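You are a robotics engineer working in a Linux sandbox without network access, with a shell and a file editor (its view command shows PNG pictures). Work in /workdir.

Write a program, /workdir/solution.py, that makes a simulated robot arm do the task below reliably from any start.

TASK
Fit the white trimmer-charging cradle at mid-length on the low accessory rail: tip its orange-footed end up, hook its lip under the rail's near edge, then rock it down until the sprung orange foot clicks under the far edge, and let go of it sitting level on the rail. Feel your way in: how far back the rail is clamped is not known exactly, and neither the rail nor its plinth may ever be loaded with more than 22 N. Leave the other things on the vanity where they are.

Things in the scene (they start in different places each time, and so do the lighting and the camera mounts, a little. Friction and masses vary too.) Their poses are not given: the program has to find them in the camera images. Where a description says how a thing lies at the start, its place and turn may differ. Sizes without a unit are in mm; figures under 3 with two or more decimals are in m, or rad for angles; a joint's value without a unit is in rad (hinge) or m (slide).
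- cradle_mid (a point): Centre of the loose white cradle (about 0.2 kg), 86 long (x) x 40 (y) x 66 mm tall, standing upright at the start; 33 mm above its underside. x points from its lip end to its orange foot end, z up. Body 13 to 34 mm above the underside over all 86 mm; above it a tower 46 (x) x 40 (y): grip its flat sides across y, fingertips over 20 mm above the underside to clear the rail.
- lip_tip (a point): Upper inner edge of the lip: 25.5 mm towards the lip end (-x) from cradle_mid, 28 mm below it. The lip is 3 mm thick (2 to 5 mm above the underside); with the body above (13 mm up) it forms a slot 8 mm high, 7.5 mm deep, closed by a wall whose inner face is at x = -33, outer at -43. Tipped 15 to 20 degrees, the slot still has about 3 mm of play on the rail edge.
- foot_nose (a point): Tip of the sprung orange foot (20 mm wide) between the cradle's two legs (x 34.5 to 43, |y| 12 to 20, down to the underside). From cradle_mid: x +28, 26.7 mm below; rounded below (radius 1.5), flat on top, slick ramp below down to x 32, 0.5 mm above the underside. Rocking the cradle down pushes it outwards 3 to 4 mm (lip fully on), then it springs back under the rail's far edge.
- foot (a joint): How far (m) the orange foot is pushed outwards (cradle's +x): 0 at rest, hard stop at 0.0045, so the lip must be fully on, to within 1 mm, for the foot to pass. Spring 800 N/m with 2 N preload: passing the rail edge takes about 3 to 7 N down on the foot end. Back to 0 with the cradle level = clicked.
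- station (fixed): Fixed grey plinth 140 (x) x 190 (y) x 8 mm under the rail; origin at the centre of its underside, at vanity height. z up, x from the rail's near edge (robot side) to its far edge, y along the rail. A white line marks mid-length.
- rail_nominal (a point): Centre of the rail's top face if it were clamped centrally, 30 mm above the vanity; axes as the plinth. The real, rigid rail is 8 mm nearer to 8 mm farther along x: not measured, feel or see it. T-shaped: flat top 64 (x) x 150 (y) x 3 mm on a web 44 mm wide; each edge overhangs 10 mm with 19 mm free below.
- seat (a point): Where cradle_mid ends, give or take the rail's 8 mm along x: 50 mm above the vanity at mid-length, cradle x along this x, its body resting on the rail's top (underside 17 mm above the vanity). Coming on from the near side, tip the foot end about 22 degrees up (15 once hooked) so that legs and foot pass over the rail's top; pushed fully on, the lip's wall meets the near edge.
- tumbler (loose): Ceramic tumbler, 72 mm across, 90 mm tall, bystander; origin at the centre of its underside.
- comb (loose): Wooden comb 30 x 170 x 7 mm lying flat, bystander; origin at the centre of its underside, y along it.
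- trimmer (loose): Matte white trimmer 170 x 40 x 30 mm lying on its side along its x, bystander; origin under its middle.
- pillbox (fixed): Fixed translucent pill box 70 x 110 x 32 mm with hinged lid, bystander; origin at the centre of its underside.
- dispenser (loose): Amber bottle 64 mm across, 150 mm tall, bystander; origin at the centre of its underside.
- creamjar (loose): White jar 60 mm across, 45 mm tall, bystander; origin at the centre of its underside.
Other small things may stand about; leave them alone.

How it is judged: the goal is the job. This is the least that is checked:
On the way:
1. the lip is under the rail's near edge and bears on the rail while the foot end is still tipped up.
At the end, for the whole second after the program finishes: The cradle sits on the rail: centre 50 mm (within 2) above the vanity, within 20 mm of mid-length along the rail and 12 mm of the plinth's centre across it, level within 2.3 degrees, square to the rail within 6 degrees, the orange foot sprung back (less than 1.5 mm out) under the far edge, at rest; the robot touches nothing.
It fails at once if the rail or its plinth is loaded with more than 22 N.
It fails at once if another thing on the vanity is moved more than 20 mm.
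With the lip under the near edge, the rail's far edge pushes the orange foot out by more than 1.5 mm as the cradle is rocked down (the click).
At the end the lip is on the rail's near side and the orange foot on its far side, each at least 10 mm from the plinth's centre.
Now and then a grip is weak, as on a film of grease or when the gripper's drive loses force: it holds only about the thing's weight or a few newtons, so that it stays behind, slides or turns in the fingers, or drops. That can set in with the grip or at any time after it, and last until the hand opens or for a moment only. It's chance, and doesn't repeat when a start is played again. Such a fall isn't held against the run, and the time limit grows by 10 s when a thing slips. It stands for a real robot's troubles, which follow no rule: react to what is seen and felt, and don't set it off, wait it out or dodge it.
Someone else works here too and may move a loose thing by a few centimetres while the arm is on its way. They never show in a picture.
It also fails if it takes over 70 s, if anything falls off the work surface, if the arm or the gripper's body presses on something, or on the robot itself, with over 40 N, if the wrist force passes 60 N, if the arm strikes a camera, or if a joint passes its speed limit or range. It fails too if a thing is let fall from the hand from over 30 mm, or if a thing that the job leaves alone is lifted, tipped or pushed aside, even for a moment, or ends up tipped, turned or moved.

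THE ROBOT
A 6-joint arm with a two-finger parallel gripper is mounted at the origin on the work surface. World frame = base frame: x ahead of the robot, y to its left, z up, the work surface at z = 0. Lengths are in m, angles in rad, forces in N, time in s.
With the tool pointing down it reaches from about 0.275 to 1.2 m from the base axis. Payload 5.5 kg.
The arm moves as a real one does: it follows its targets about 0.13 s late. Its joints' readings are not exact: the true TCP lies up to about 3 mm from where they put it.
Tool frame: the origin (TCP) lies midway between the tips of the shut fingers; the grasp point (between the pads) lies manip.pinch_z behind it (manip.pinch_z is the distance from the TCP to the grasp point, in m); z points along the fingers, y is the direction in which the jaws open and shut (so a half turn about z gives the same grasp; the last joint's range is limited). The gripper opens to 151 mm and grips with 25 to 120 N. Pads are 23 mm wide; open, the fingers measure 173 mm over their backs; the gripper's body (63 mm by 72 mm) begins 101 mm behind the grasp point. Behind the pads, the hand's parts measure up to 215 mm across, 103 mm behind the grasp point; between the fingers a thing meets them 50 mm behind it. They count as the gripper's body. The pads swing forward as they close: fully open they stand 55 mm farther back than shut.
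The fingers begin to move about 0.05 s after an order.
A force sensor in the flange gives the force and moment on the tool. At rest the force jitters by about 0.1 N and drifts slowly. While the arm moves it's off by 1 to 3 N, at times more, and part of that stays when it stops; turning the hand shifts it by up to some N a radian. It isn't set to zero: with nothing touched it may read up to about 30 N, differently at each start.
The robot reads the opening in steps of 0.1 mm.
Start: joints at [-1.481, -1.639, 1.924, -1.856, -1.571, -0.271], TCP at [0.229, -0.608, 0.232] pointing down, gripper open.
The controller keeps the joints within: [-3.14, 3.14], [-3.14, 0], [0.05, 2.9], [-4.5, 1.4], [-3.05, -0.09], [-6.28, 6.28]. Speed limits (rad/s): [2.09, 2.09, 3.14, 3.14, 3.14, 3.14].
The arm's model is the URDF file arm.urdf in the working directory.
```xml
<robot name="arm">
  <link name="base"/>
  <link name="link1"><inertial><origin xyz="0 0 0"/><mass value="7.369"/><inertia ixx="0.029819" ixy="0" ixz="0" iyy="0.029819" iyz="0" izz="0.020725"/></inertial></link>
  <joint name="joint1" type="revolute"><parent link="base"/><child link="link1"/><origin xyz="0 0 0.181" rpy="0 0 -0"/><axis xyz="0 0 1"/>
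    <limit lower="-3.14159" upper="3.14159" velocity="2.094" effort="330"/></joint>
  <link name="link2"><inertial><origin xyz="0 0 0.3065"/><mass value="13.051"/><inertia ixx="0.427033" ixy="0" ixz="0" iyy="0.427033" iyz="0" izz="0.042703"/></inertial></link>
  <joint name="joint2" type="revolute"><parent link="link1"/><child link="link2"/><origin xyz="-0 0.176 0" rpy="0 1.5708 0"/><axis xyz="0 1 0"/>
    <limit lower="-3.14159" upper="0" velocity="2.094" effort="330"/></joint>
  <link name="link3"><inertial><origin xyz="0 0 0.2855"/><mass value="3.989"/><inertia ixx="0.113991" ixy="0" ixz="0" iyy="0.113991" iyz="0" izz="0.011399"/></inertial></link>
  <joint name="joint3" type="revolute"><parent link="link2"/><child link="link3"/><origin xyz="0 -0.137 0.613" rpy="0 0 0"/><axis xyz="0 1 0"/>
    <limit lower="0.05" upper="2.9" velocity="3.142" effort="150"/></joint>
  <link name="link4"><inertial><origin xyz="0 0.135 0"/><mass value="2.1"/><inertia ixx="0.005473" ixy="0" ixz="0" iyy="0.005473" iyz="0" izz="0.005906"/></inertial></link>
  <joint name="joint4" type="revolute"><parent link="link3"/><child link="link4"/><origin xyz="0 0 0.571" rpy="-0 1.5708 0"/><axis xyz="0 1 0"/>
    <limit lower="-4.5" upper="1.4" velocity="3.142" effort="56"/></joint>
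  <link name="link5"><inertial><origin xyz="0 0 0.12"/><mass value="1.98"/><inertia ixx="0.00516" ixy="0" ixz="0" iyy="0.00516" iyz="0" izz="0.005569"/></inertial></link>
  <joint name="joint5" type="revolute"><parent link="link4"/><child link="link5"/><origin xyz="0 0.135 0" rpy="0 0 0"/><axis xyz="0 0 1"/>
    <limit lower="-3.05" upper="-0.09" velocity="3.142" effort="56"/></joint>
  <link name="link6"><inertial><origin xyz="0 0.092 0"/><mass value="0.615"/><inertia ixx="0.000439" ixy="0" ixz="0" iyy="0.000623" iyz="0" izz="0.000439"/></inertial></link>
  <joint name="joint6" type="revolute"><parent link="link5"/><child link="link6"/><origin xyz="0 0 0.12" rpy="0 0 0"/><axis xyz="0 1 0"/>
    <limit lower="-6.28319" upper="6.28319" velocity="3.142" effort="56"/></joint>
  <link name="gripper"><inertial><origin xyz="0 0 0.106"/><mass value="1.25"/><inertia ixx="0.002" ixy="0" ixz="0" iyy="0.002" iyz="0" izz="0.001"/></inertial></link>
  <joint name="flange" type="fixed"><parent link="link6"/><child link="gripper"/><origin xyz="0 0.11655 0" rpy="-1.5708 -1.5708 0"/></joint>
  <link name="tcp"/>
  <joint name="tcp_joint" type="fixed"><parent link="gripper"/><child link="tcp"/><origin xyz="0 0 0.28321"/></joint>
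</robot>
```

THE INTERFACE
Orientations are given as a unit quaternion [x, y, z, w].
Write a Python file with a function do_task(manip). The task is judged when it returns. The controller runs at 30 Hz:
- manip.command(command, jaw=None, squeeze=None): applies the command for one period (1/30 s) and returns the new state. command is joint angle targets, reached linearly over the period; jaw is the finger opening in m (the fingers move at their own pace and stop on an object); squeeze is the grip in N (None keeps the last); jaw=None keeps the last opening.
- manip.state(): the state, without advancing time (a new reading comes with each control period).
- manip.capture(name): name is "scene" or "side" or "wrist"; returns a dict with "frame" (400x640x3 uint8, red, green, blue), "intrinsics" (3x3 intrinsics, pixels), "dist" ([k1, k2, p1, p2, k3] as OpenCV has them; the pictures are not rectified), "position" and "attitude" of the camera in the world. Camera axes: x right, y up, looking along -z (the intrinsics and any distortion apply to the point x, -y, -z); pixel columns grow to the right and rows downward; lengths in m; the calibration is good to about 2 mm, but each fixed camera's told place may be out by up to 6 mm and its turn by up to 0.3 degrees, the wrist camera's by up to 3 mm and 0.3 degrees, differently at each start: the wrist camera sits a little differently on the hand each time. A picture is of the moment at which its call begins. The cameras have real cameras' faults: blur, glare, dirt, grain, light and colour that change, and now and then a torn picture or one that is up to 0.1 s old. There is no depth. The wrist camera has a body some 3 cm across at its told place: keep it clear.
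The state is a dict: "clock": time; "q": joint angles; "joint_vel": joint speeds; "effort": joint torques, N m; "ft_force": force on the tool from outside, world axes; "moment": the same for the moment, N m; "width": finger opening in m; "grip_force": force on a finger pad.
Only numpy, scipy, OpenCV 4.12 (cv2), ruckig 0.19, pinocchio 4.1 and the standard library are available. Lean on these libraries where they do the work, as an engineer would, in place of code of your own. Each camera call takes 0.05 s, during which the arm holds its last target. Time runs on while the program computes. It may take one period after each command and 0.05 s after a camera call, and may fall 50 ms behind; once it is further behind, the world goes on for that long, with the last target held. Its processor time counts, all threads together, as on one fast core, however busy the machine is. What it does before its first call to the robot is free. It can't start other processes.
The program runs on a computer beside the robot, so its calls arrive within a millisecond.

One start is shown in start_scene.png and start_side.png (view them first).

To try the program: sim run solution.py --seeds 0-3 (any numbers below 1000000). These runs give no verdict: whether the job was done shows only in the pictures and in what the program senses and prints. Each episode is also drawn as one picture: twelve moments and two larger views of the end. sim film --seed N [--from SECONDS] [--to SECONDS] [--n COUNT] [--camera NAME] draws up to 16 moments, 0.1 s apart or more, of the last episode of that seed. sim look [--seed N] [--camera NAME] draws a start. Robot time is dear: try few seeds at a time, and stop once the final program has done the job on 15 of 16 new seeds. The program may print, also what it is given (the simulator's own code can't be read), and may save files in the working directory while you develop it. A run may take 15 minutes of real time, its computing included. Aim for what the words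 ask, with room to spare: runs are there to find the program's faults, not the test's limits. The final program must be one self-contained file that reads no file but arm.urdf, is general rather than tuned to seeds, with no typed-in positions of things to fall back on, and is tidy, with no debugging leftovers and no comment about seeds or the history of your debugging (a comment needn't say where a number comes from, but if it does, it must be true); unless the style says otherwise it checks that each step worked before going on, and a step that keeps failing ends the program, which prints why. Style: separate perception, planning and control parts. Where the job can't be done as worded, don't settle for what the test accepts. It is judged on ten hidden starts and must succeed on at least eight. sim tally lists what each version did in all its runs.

View /workdir/start_scene.png

View /workdir/start_side.png

```bash
cd /workdir; ls -la; sim --help; sim run --help; sim look --help; sim film --help; nproc; python3 -c "import matplotlib; print(matplotlib.__version__)"
```

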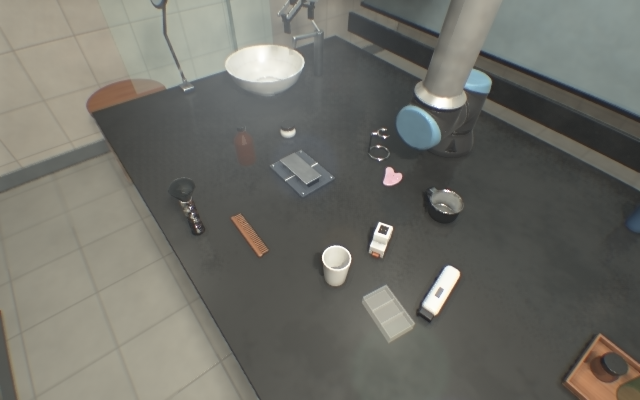

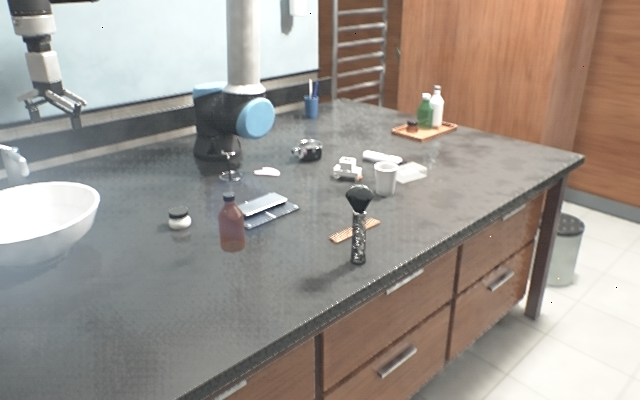

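```text
total 584
drwxr-xr-x  3 agent agent   4096 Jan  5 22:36 .
drwxr-xr-x 23 root  root    4096 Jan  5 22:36 ..
-rw-r--r--  1 agent agent   2863 Jan  1  1970 arm.urdf
drwxr-xr-x  2 agent agent   4096 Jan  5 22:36 pics
-rw-r--r--  1 agent agent 252131 Jan  1  1970 start_scene.png
-rw-r--r--  1 agent agent 325091 Jan  1  1970 start_side.png
usage: sim [-h] {run,look,film,tally} ...

positional arguments:
  {run,look,film,tally}

options:
  -h, --help            show this help message and exit
usage: sim run [-h] [--seeds SEEDS] [--film] program

positional arguments:
  program

options:
  -h, --help     show this help message and exit
  --seeds SEEDS
  --film
usage: sim look [-h] [--seed SEED] [--camera CAMERA]

options:
  -h, --help       show this help message and exit
  --seed SEED
  --camera CAMERA
usage: sim film [-h] [--seed SEED] [--from START] [--to STOP] [--n N]
                [--camera CAMERA]

options:
  -h, --help       show this help message and exit
  --seed SEED
  --from START
  --to STOP
  --n N
  --camera CAMERA
4
Traceback (most recent call last):
  File "<string>", line 1, in <module>
    import matplotlib; print(matplotlib.__version__)
    ^^^^^^^^^^^^^^^^^
ModuleNotFoundError: No module named 'matplotlib'
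```

```bash
cd /workdir; for s in 1 2 3 4 5 6; do sim look --seed $s --camera scene; done; sim look --seed 1 --camera wrist; ls pics; sim tally
```

```text
picture: /workdir/pics/look_1.png
picture: /workdir/pics/look_2.png
picture: /workdir/pics/look_3.png
picture: /workdir/pics/look_4.png
picture: /workdir/pics/look_5.png
picture: /workdir/pics/look_6.png
picture: /workdir/pics/look_7.png
look_1.png
look_2.png
look_3.png
look_4.png
look_5.png
look_6.png
look_7.png
no runs yet
```

```bash
cd /workdir; python3 -c "
import cv2,numpy as np
im=[cv2.imread(f'pics/look_{i}.png') for i in range(1,8)]
print([i.shape for i in im])
cv2.imwrite('m.png',np.vstack([np.hstack(im[i:i+2]) for i in (0,2,4)]))"
```

View /workdir/m.png

View /workdir/pics/look_7.png

```text
[(400, 640, 3), (400, 640, 3), (400, 640, 3), (400, 640, 3), (400, 640, 3), (400, 640, 3), (400, 640, 3)]
```

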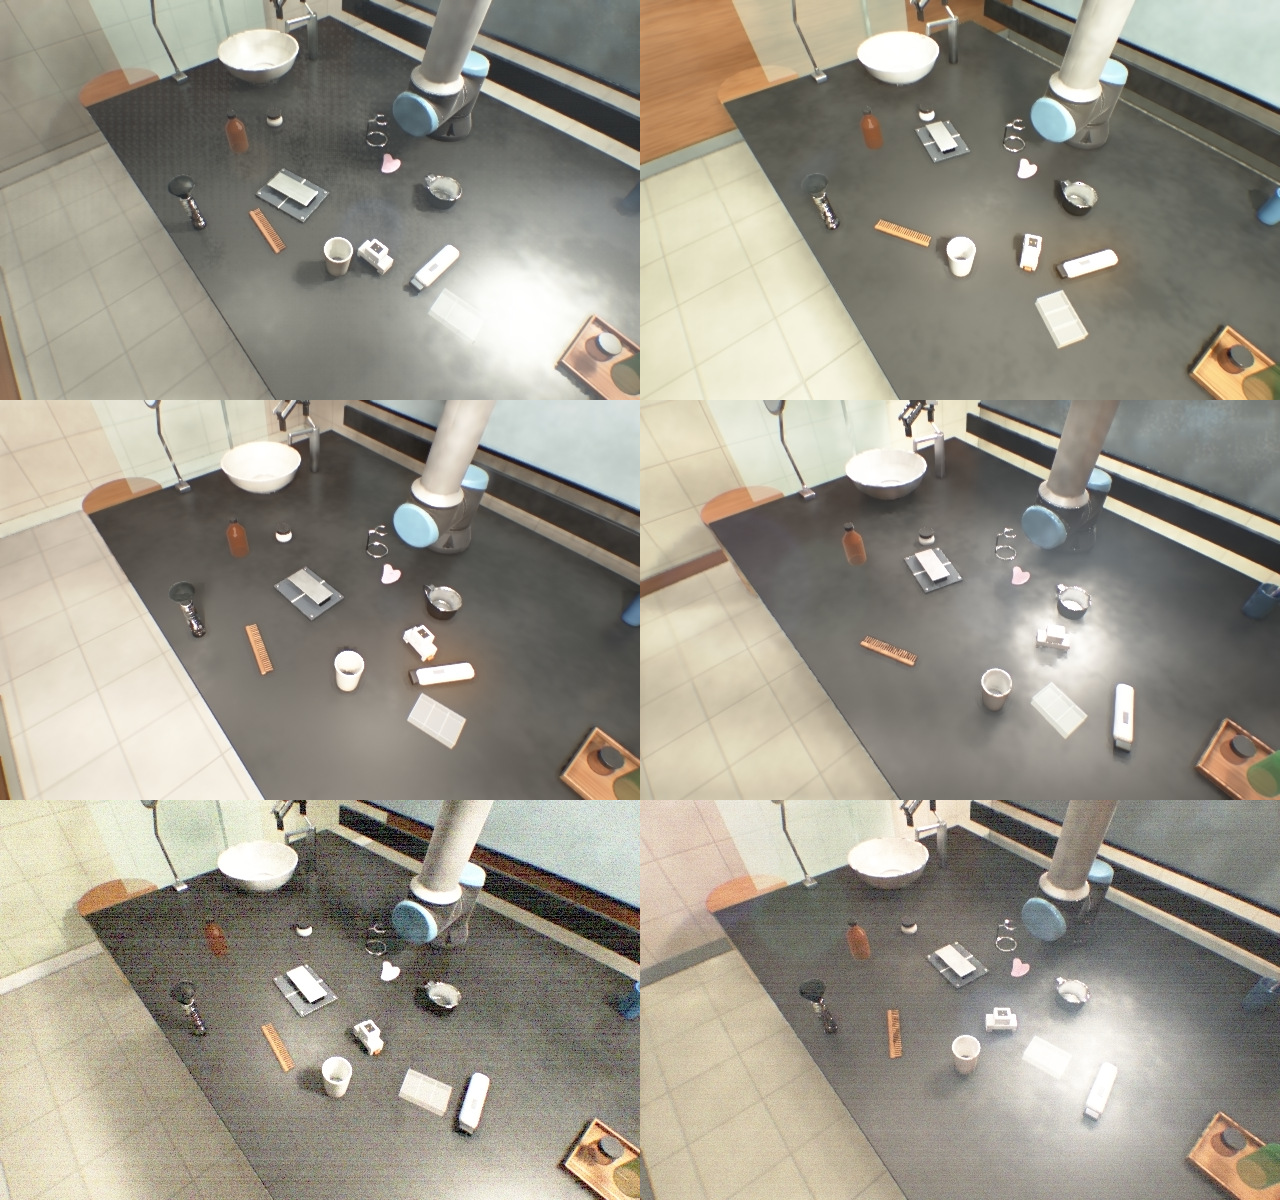

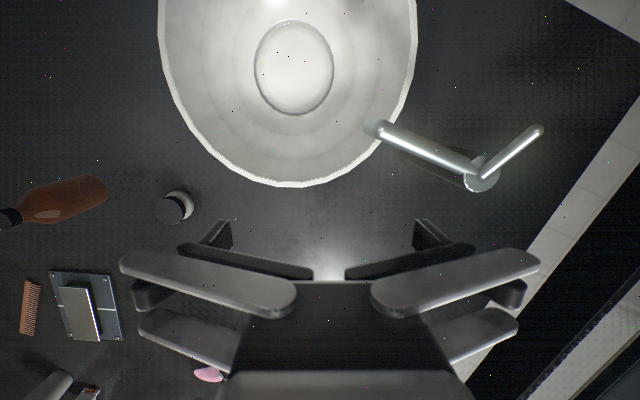

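```bash
cd /workdir; mkdir -p data dev; cat > dev/probe0.py <<'E'
import numpy as np, pickle, pinocchio as pin
from scipy.spatial.transform import Rotation as R
def do_task(m):
    np.set_printoptions(precision=4,suppress=True)
    s=m.state(); print(s, m.pinch_z, [a for a in dir(m) if a[0]!='_'])
    mo=pin.buildModelFromUrdf('arm.urdf'); d=mo.createData()
    pin.framesForwardKinematics(mo,d,np.array(s['q'])); T=d.oMf[mo.getFrameId('tcp')].homogeneous
    print(T)
    for n in ('scene','side','wrist'):
        c=m.capture(n); print(n,{k:v for k,v in c.items() if k!='frame'})
    C=np.eye(4); C[:3,:3]=R.from_quat(c['attitude']).as_matrix(); C[:3,3]=c['position']
    print(np.linalg.inv(T)@C)
E
sim run dev/probe0.py --seeds 1
```

```text
seed 1: ran (1.45 s)
  peaks (forces smoothed over 0.04 s; joint_speed as a share of its limit): {'wrist_N': 0.03, 'joint_speed': 0.0}
  printed:
    {'clock': 0.0, 'q': array([-1.481 , -1.6387,  1.9242, -1.8563, -1.5708, -0.271 ]), 'joint_vel': array([-0.0005,  0.    , -0.0017,  0.0008,  0.0012,  0.001 ]), 'effort': array([  0.0053, -40.5119, -47.1745,  -4.5193,   0.0028,   0.0048]), 'ft_force': array([ 1.3454, -9.446 , -4.1722]), 'moment': array([0.0347, 0.0077, 0.0161]), 'grip_force': 0.0, 'width': 0.150834} 0.018 ['Unreachable', 'capture', 'command', 'pinch_z', 'state']
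    [[ 0.353  -0.9356 -0.      0.2295]
     [-0.9356 -0.353   0.     -0.6082]
     [-0.      0.     -1.      0.232 ]
     [ 0.      0.      0.      1.    ]]
    scene {'intrinsics': array([[339.01,   0.  , 316.53],
           [  0.  , 338.09, 192.51],
           [  0.  ,   0.  ,   1.  ]]), 'dist': array([ 0.057, -0.05 ,  0.   ,  0.   ,  0.   ]), 'position': array([1.006 , 0.4929, 0.8281]), 'attitude': array([0.1079, 0.3214, 0.8849, 0.3193])}
    side {'intrinsics': array([[493.69,   0.  , 316.42],
           [  0.  , 493.69, 177.2 ],
           [  0.  ,   0.  ,   1.  ]]), 'dist': array([0., 0., 0., 0., 0.]), 'position': array([ 1.6386, -0.9531,  0.6615]), 'attitude': array([0.5063, 0.2301, 0.3387, 0.7589])}
    wrist {'intrinsics': array([[223.7667,   0.    , 310.8   ],
           [  0.    , 239.7333, 195.5   ],
           [  0.    ,   0.    ,   1.    ]]), 'dist': array([0., 0., 0., 0., 0.]), 'position': array([ 0.2708, -0.6841,  0.4549]), 'attitude': array([ 0.0291, -0.1569,  0.9711, -0.1773])}
    [[ 0.0006  0.9491  0.3151  0.0856]
     [ 1.     -0.0003 -0.0009 -0.0118]
     [-0.0008  0.3151 -0.9491 -0.2229]
     [ 0.      0.      0.      1.    ]]
1 run
```

```bash
cd /workdir; for s in $(seq 7 24); do sim look --seed $s --camera scene >/dev/null; done; cat > dev/ortho.py <<'E'
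import cv2,numpy as np
from scipy.spatial.transform import Rotation as R
K=np.array([[339.01,0,316.53],[0,338.09,192.51],[0,0,1]]);D=np.array([.057,-.05,0,0,0]);p=np.array([1.006,.4929,.8281]);Rc=R.from_quat([0.1079,0.3214,0.8849,0.3193]).as_matrix()@np.diag([1,-1,-1])
xs=np.arange(.2,.95,.0025);ys=np.arange(-.5,.5,.0025)
X,Y=np.meshgrid(xs,ys,indexing='ij');P=np.c_[X.ravel(),Y.ravel(),np.full(X.size,.03)]
uv=cv2.projectPoints((P-p)@Rc,np.zeros(3),np.zeros(3),K,D)[0].reshape(*X.shape,2).astype('f')
o=[]
for i in [1,2,3,4,5,6]+list(range(8,26)):
    im=cv2.remap(cv2.imread(f'pics/look_{i}.png'),uv,None,1)
    im[::40,::4]=(0,255,0);im[::4,::40]=(0,255,0);cv2.putText(im,str(i if i<7 else i-1),(5,20),0,.6,(0,0,255),2);o.append(im)
cv2.imwrite('m.png',np.vstack([np.hstack(o[i:i+4]) for i in range(0,24,4)]))
for u,v,z in((376,255,.045),(292,188,.03)):
    n=cv2.undistortPoints(np.array([[[u,v]]],float),K,D).ravel();d=Rc@[*n,1];print(p+d*(z-p[2])/d[2])
E
python3 dev/ortho.py
```

View /workdir/m.png

```text
[0.61887183 0.24616376 0.045     ]
[ 0.64193756 -0.08811949  0.03      ]
```

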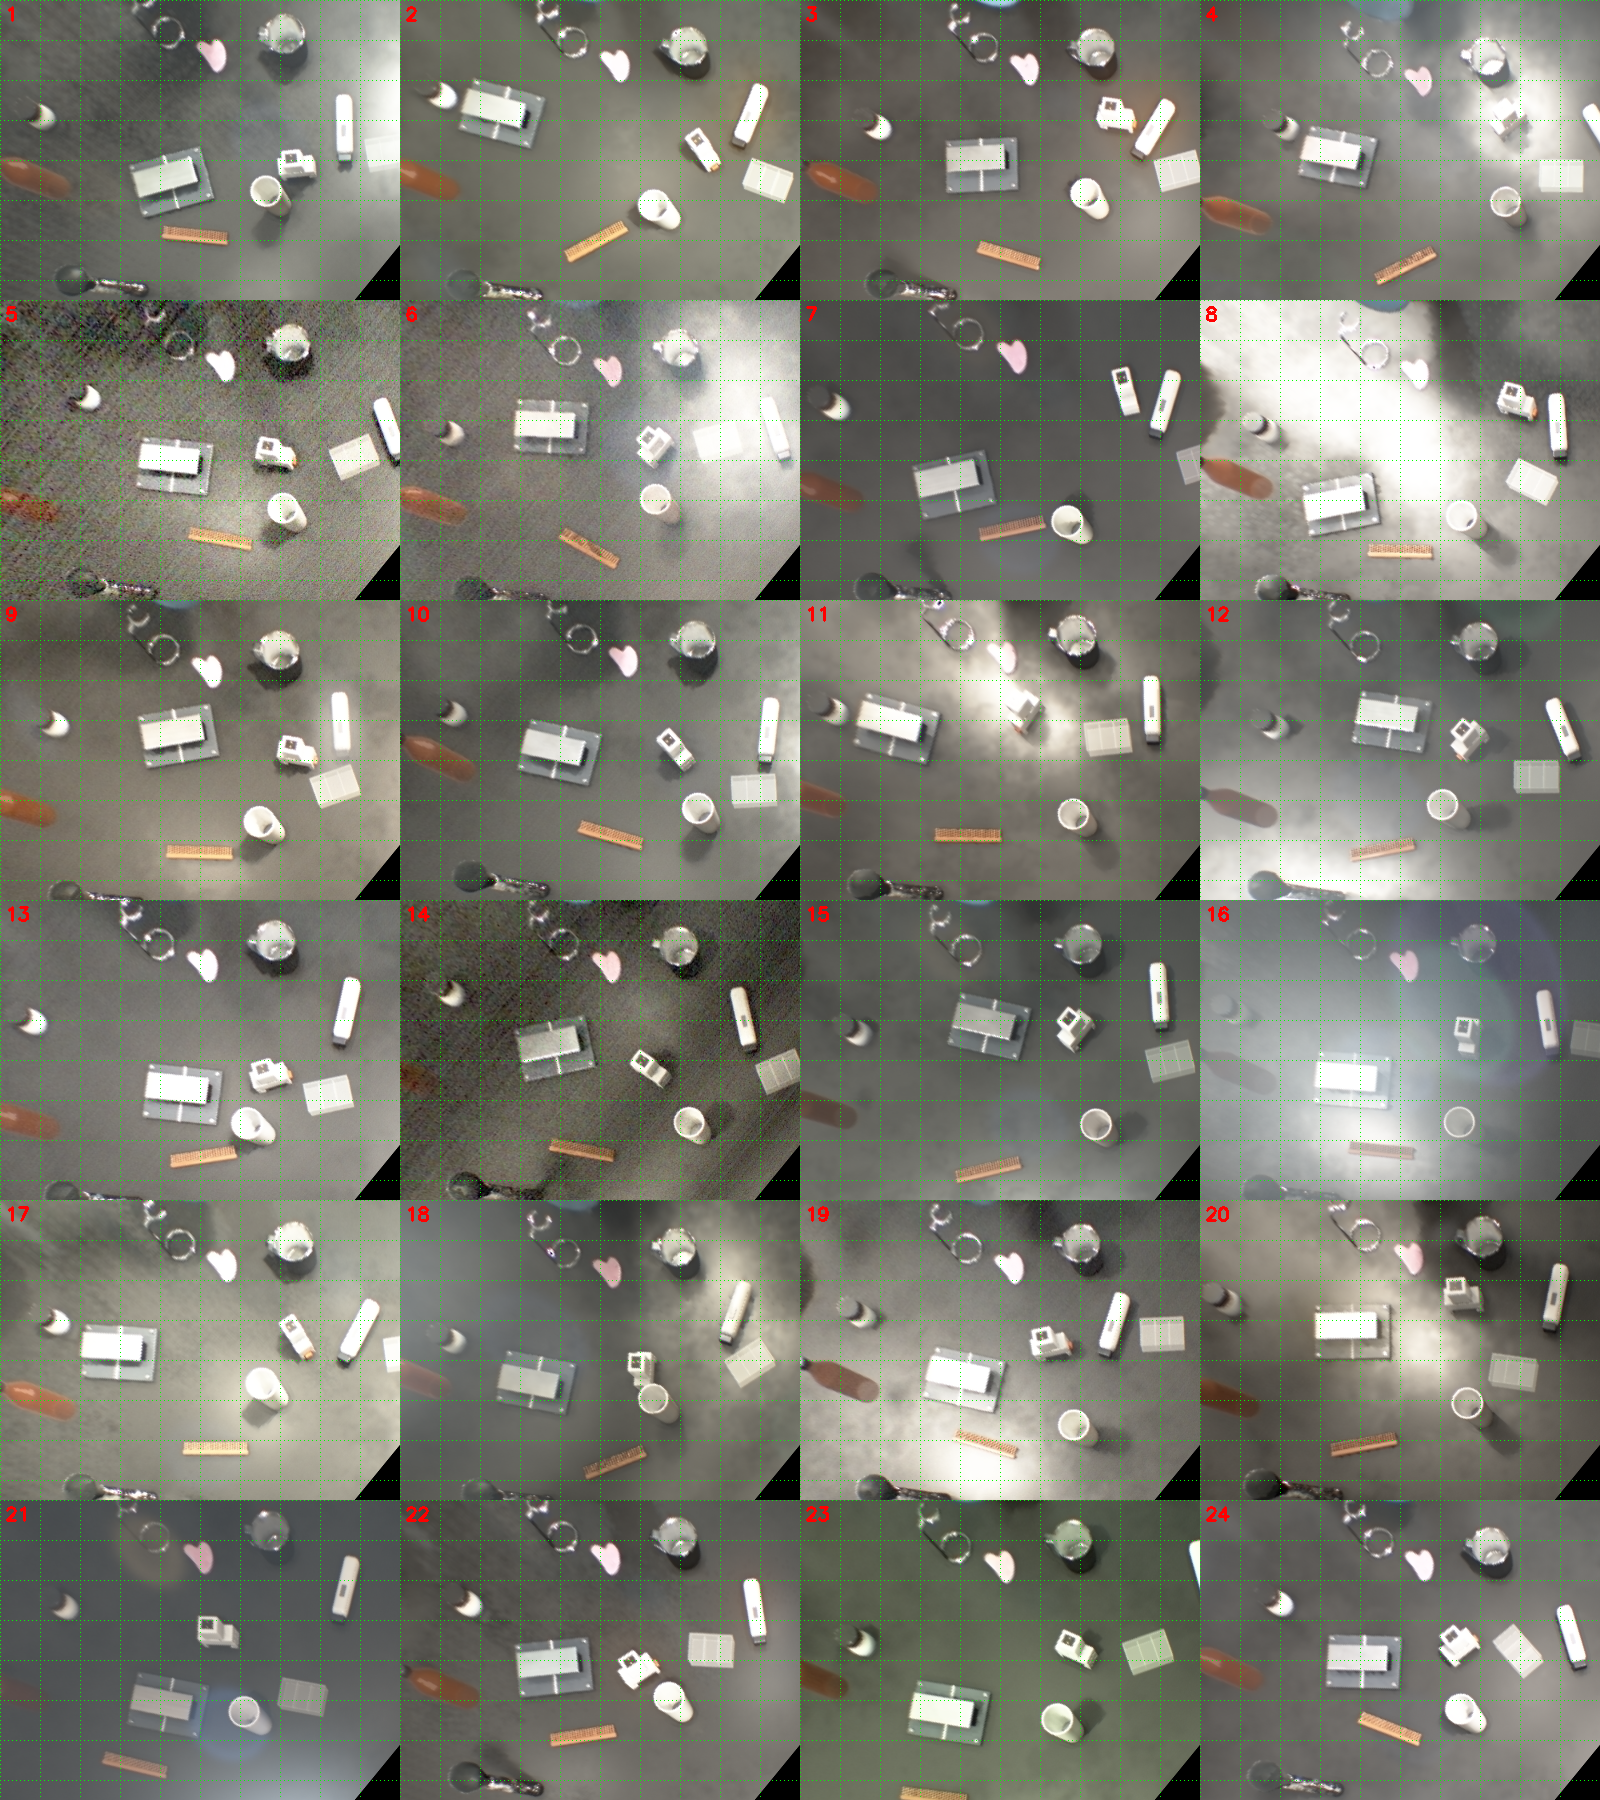

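```bash
cd /workdir; cat > dev/probe1.py <<'E'
import numpy as np, pickle, pinocchio as pin, time
from scipy.spatial.transform import Rotation as R
mo=pin.buildModelFromUrdf('arm.urdf'); d=mo.createData(); F=mo.getFrameId('tcp')
def ik(T,q):
    q=q.copy()
    for _ in range(100):
        pin.framesForwardKinematics(mo,d,q); e=pin.log6(d.oMf[F].actInv(pin.SE3(T))).vector
        if np.abs(e).max()<1e-7: break
        dq=np.linalg.solve(pin.computeFrameJacobian(mo,d,q,F),e); q+=dq*min(1,.3/np.abs(dq).max())
    return q
def pose(x,y,z,yaw=0):
    T=np.eye(4);T[:3,:3]=R.from_euler('z',yaw).as_matrix()@np.diag([1,-1,-1.]);T[:3,3]=x,y,z;return T
def do_task(m):
    q=np.array(m.state()['q']); out=[]
    def go(T,t,jaw):
        nonlocal q
        q1=ik(T,q);n=int(t*30)
        for i in range(1,n+1):
            s=i/n;s=s**3*(10-15*s+6*s*s);m.command(q+(q1-q)*s,jaw=jaw)
        q=q1
        for i in range(12): m.command(q)
    def cap(n):
        c=m.capture(n);c['name']=n;c['state']=m.state();out.append(c)
    cap('scene');cap('scene');cap('side')
    go(pose(.52,-.15,.24),2,.075);cap('wrist')
    go(pose(.50,.15,.24),1.2,.075);cap('wrist');cap('scene');cap('side')
    if abs(out[0]['position'][0]-1.006)<1e-4:
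        go(pose(.60,.246,.12),1.2,.075);cap('wrist')
        go(pose(.619,.22,.11,1.4),1.5,.075);cap('wrist')
        go(pose(.58,-.088,.12),1.6,.075);cap('wrist')
        go(pose(.58,-.088,.06),.8,.075);cap('wrist')
    pickle.dump(out,open('data/s_%d.pkl'%(out[0]['position'][0]*1e5),'wb')); print(out[0]['position'])
E
sim run dev/probe1.py --seeds 1,5,8,16,21; ls data
```

```text
seed 1: ran (12.55 s)
  peaks (forces smoothed over 0.04 s; joint_speed as a share of its limit): {'wrist_N': 2.12, 'joint_speed': 0.56}
  printed:
    [1.00595359 0.49293066 0.82813817]
seed 5: ran (5.65 s)
  peaks (forces smoothed over 0.04 s; joint_speed as a share of its limit): {'wrist_N': 2.11, 'joint_speed': 0.41}
  printed:
    [1.03398613 0.49180083 0.82385462]
seed 8: ran (5.65 s)
  peaks (forces smoothed over 0.04 s; joint_speed as a share of its limit): {'wrist_N': 2.11, 'joint_speed': 0.41}
  printed:
    [1.0210274  0.51071221 0.82116461]
seed 16: ran (5.65 s)
  peaks (forces smoothed over 0.04 s; joint_speed as a share of its limit): {'wrist_N': 2.12, 'joint_speed': 0.41}; upsets: ['cradle was moved 20 mm at 3.5 s']
  printed:
    [1.00702267 0.50524231 0.81343425]
seed 21: ran (5.65 s)
  peaks (forces smoothed over 0.04 s; joint_speed as a share of its limit): {'wrist_N': 2.12, 'joint_speed': 0.41}
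  printed:
    [1.0291967  0.50366644 0.82028961]
seed 1 drawn, picture: /workdir/pics/film_6_1.png
seed 5 drawn, picture: /workdir/pics/film_6_5.png
seed 8 drawn, picture: /workdir/pics/film_6_8.png
seed 16 drawn, picture: /workdir/pics/film_6_16.png
seed 21 drawn, picture: /workdir/pics/film_6_21.png
5 run
s_100595.pkl
s_100702.pkl
s_102102.pkl
s_102919.pkl
s_103398.pkl
```

```bash
cd /workdir; cd data; mv s_100595.pkl p1.pkl; mv s_103398.pkl p5.pkl; mv s_102102.pkl p8.pkl; mv s_100702.pkl p16.pkl; mv s_102919.pkl p21.pkl; cd ..; python3 -c "
import pickle,cv2,numpy as np
D={s:pickle.load(open(f'data/p{s}.pkl','rb')) for s in (1,5,8,16,21)}
cv2.imwrite('m.png',np.vstack([np.hstack([d[i]['frame'] for i in (3,4,5)]) for d in D.values()])[...,::-1])
d=D[1];cv2.imwrite('m2.png',cv2.resize(np.vstack([np.hstack([d[i]['frame'] for i in (j,j+1)]) for j in (7,9)])[...,::-1],None,fx=1.5,fy=1.5,interpolation=2))
for d in D.values(): print(d[3]['intrinsics'].ravel(),d[3]['dist'],d[3]['position'],d[3]['state']['ft_force']-d[0]['state']['ft_force'])
"
```

View /workdir/m.png

View /workdir/m2.png

```text
[223.76666667   0.         310.8          0.         239.73333333
 195.5          0.           0.           1.        ] [0. 0. 0. 0. 0.] [ 0.60561759 -0.13815367  0.46292473] [ 2.34860527  7.06212021 -0.7494014 ]
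[223.76666667   0.         310.8          0.         239.73333333
 195.5          0.           0.           1.        ] [0. 0. 0. 0. 0.] [ 0.60561483 -0.13814916  0.46292425] [-1.91339013 -3.99434948  0.13073907]
[223.76666667   0.         310.8          0.         239.73333333
 195.5          0.           0.           1.        ] [0. 0. 0. 0. 0.] [ 0.60561512 -0.13814848  0.46292671] [ 8.50502498  0.28618763 -0.32427946]
[223.76666667   0.         310.8          0.         239.73333333
 195.5          0.           0.           1.        ] [0. 0. 0. 0. 0.] [ 0.60561618 -0.13815037  0.46292658] [4.23501773 2.87283135 0.00868165]
[223.76666667   0.         310.8          0.         239.73333333
 195.5          0.           0.           1.        ] [0. 0. 0. 0. 0.] [ 0.60561675 -0.13815195  0.46292513] [-1.78049963  0.51165801 -0.00931703]
```

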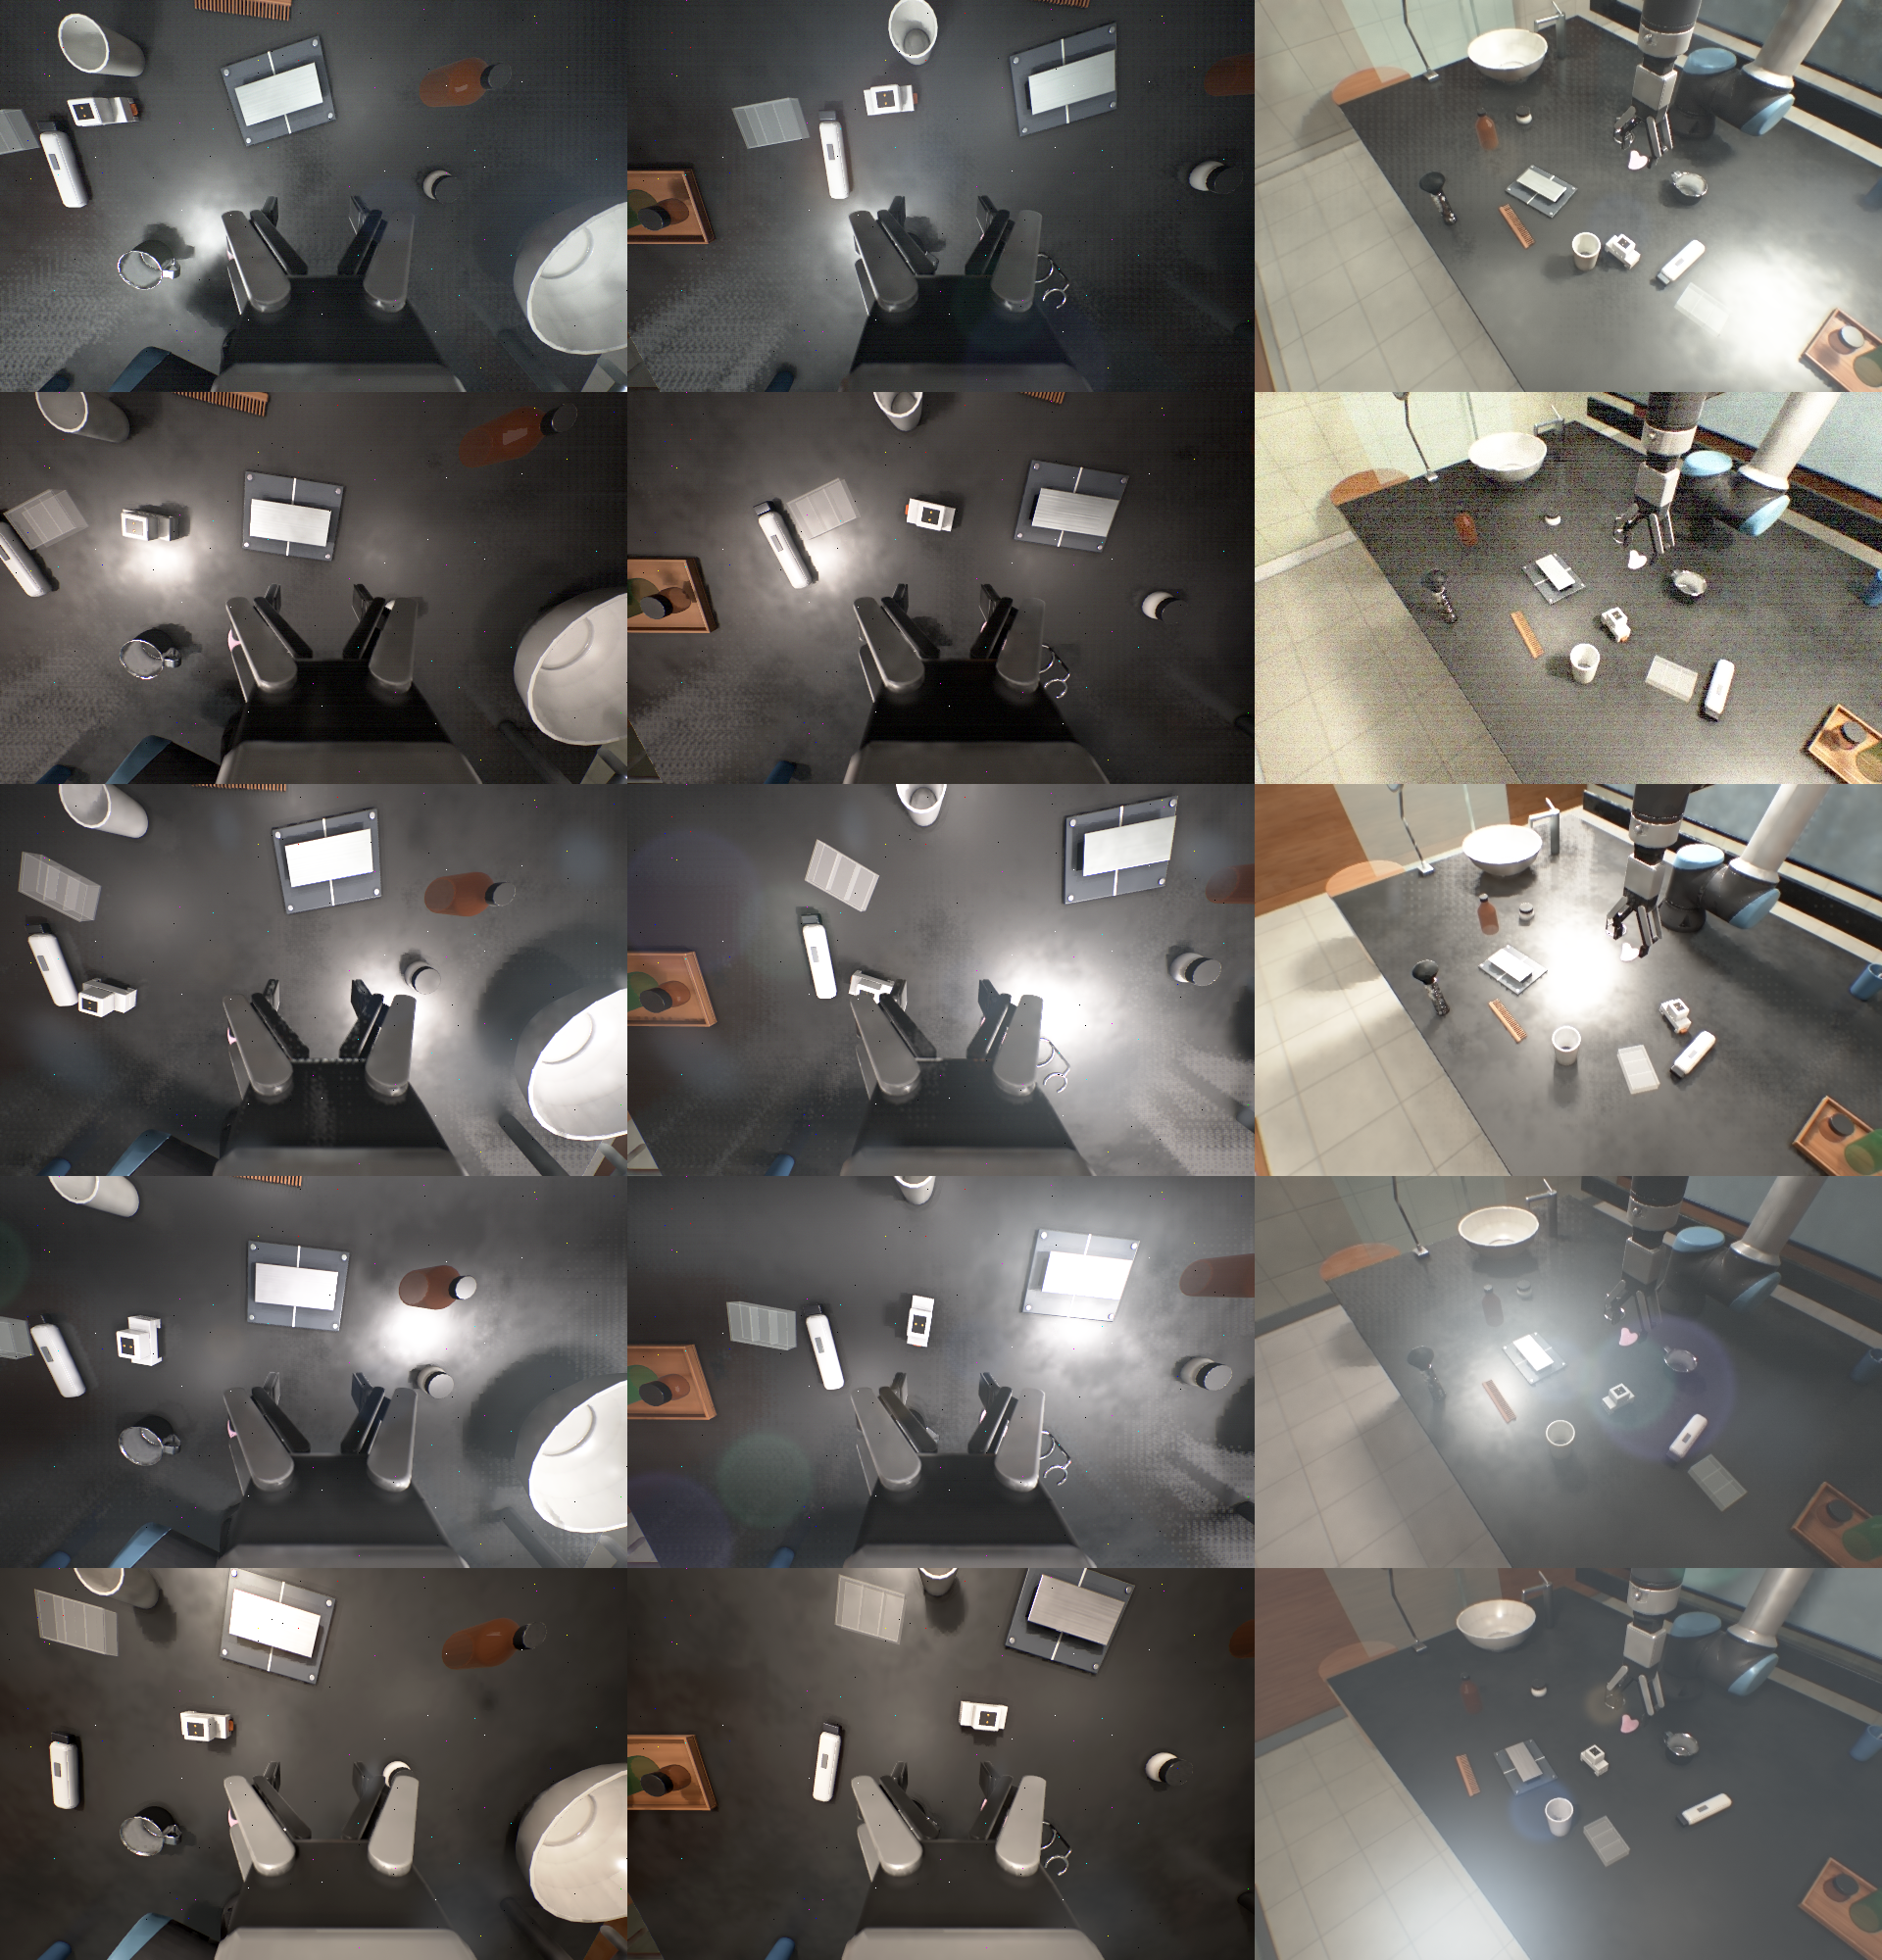

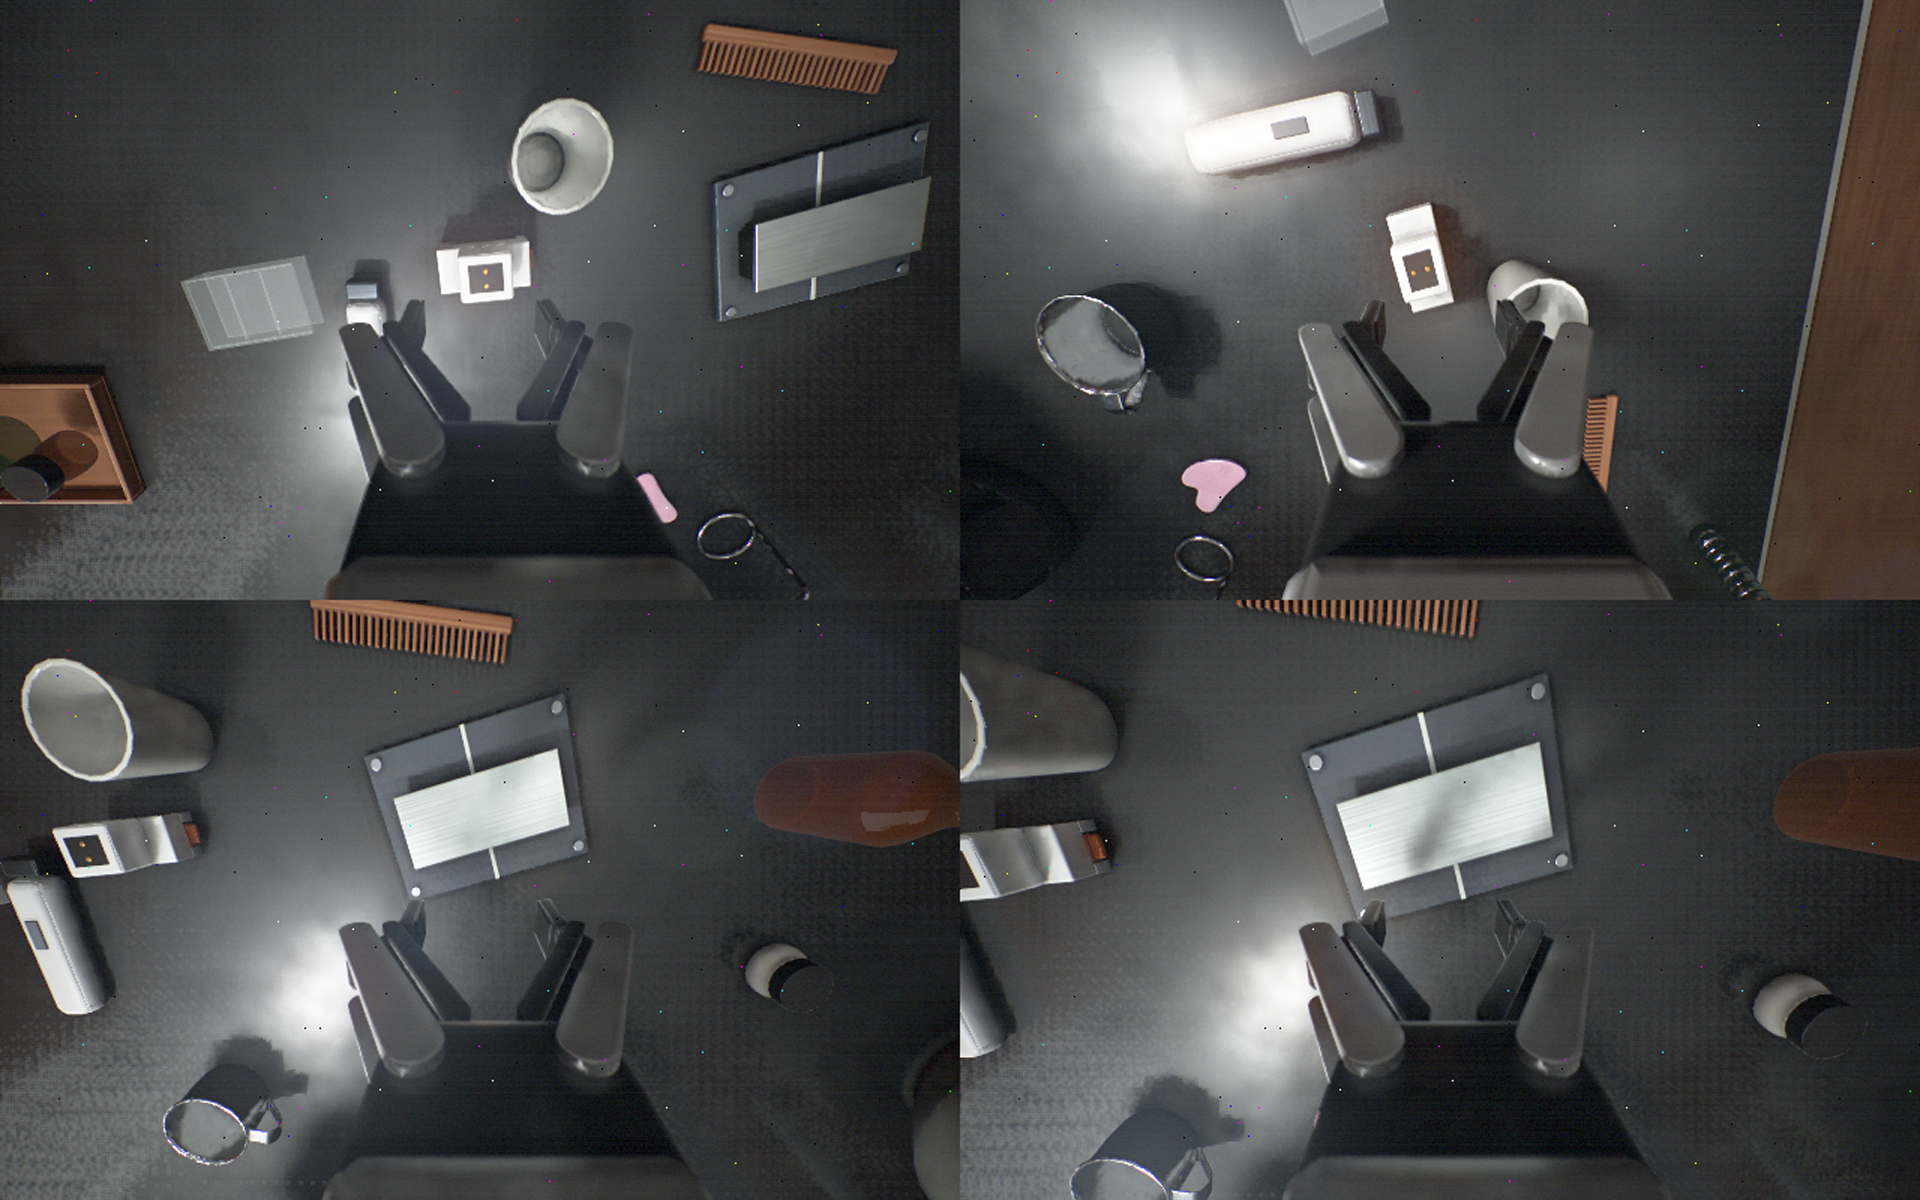

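```bash
cd /workdir; cat > dev/z.py <<'E'
import pickle,cv2,numpy as np
from scipy.spatial.transform import Rotation as R
D={s:pickle.load(open(f'data/p{s}.pkl','rb')) for s in (1,5,8,16,21)}
def crop(s,i,u,v,r=50): return cv2.resize(cv2.getRectSubPix(D[s][i]['frame'],(2*r,2*r),(u,v)),(480,480),interpolation=2)
def ortho(c,x,y,z,h):
    g=np.linspace(h,-h,480);X,Y=np.meshgrid(x+g,y+g,indexing='ij');P=np.c_[X.ravel(),Y.ravel(),np.full(X.size,z)]
    Rc=R.from_quat(c['attitude']).as_matrix()@np.diag([1,-1,-1])
    uv=cv2.projectPoints((P-c['position'])@Rc,np.zeros(3),np.zeros(3),c['intrinsics'],c['dist'])[0].reshape(480,480,2).astype('f')
    return cv2.remap(c['frame'],uv,None,2)
a=[crop(1,7,322,182),crop(1,9,85,165,60),crop(16,3,143,167,35),crop(5,3,152,135,35),crop(1,5,376,255,25),ortho(D[1][7],.619,.246,.066,.06),ortho(D[1][8],.619,.246,.066,.06),ortho(D[1][10],.645,-.088,.008,.12)]
cv2.imwrite('m.png',np.vstack([np.hstack(a[:4]),np.hstack(a[4:])])[...,::-1])
np.set_printoptions(precision=3,suppress=True)
for s in D:
  for c in D[s]:
    if c['name']!='scene':print(s,c['state']['ft_force'],c['state']['moment'],c['state']['width'])
E
python3 dev/z.py
```

View /workdir/m.png

```text
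1 [ 1.453 -9.468 -4.181] [ 0.021 -0.013  0.013] 0.150834
1 [ 3.681 -2.383 -4.734] [ 0.009  0.058 -0.034] 0.074934
1 [ 3.803 -2.5   -4.261] [ 0.024  0.037 -0.01 ] 0.074934
1 [ 3.522 -2.178 -3.969] [ 0.017  0.034 -0.011] 0.074934
1 [ 2.851 -2.756 -3.662] [ 0.013  0.021 -0.04 ] 0.074934
1 [-3.121  2.71  -3.892] [-0.011  0.044  0.07 ] 0.074934
1 [ 3.742 -1.605 -3.98 ] [ 0.017  0.038 -0.017] 0.074934
1 [ 4.205 -1.912 -3.892] [ 0.017  0.036 -0.024] 0.074934
5 [  1.903 -11.501  -2.167] [-0.787 -0.077 -0.328] 0.150834
5 [ -0.131 -15.348  -1.971] [-0.997 -0.026  0.382] 0.074934
5 [ -0.397 -15.385  -1.939] [-1.011 -0.033  0.363] 0.074934
5 [ -0.22  -15.63   -2.048] [-0.999 -0.04   0.394] 0.074934
8 [-0.432  0.102  8.087] [ 0.139 -0.031  0.004] 0.150834
8 [8.336 0.521 7.94 ] [ 0.077  0.093 -0.102] 0.074934
8 [8.465 0.253 8.311] [ 0.087  0.078 -0.097] 0.074934
8 [8.106 0.498 8.207] [ 0.097  0.114 -0.097] 0.074934
16 [ 5.803 -1.177  6.049] [-0.001 -0.076 -0.018] 0.150834
16 [9.819 1.414 6.009] [-0.056 -0.303  0.167] 0.074934
16 [10.     1.528  5.904] [-0.055 -0.342  0.19 ] 0.074934
16 [9.925 1.613 5.967] [-0.047 -0.313  0.194] 0.074934
21 [-6.398  5.782 -0.683] [-0.124 -0.131  0.287] 0.150834
21 [-8.348  6.357 -0.709] [-0.147 -0.198 -0.005] 0.074934
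21 [-8.143  6.257 -0.445] [-0.157 -0.189 -0.039] 0.074934
21 [-7.812  6.308 -0.617] [-0.128 -0.201 -0.025] 0.074934
```

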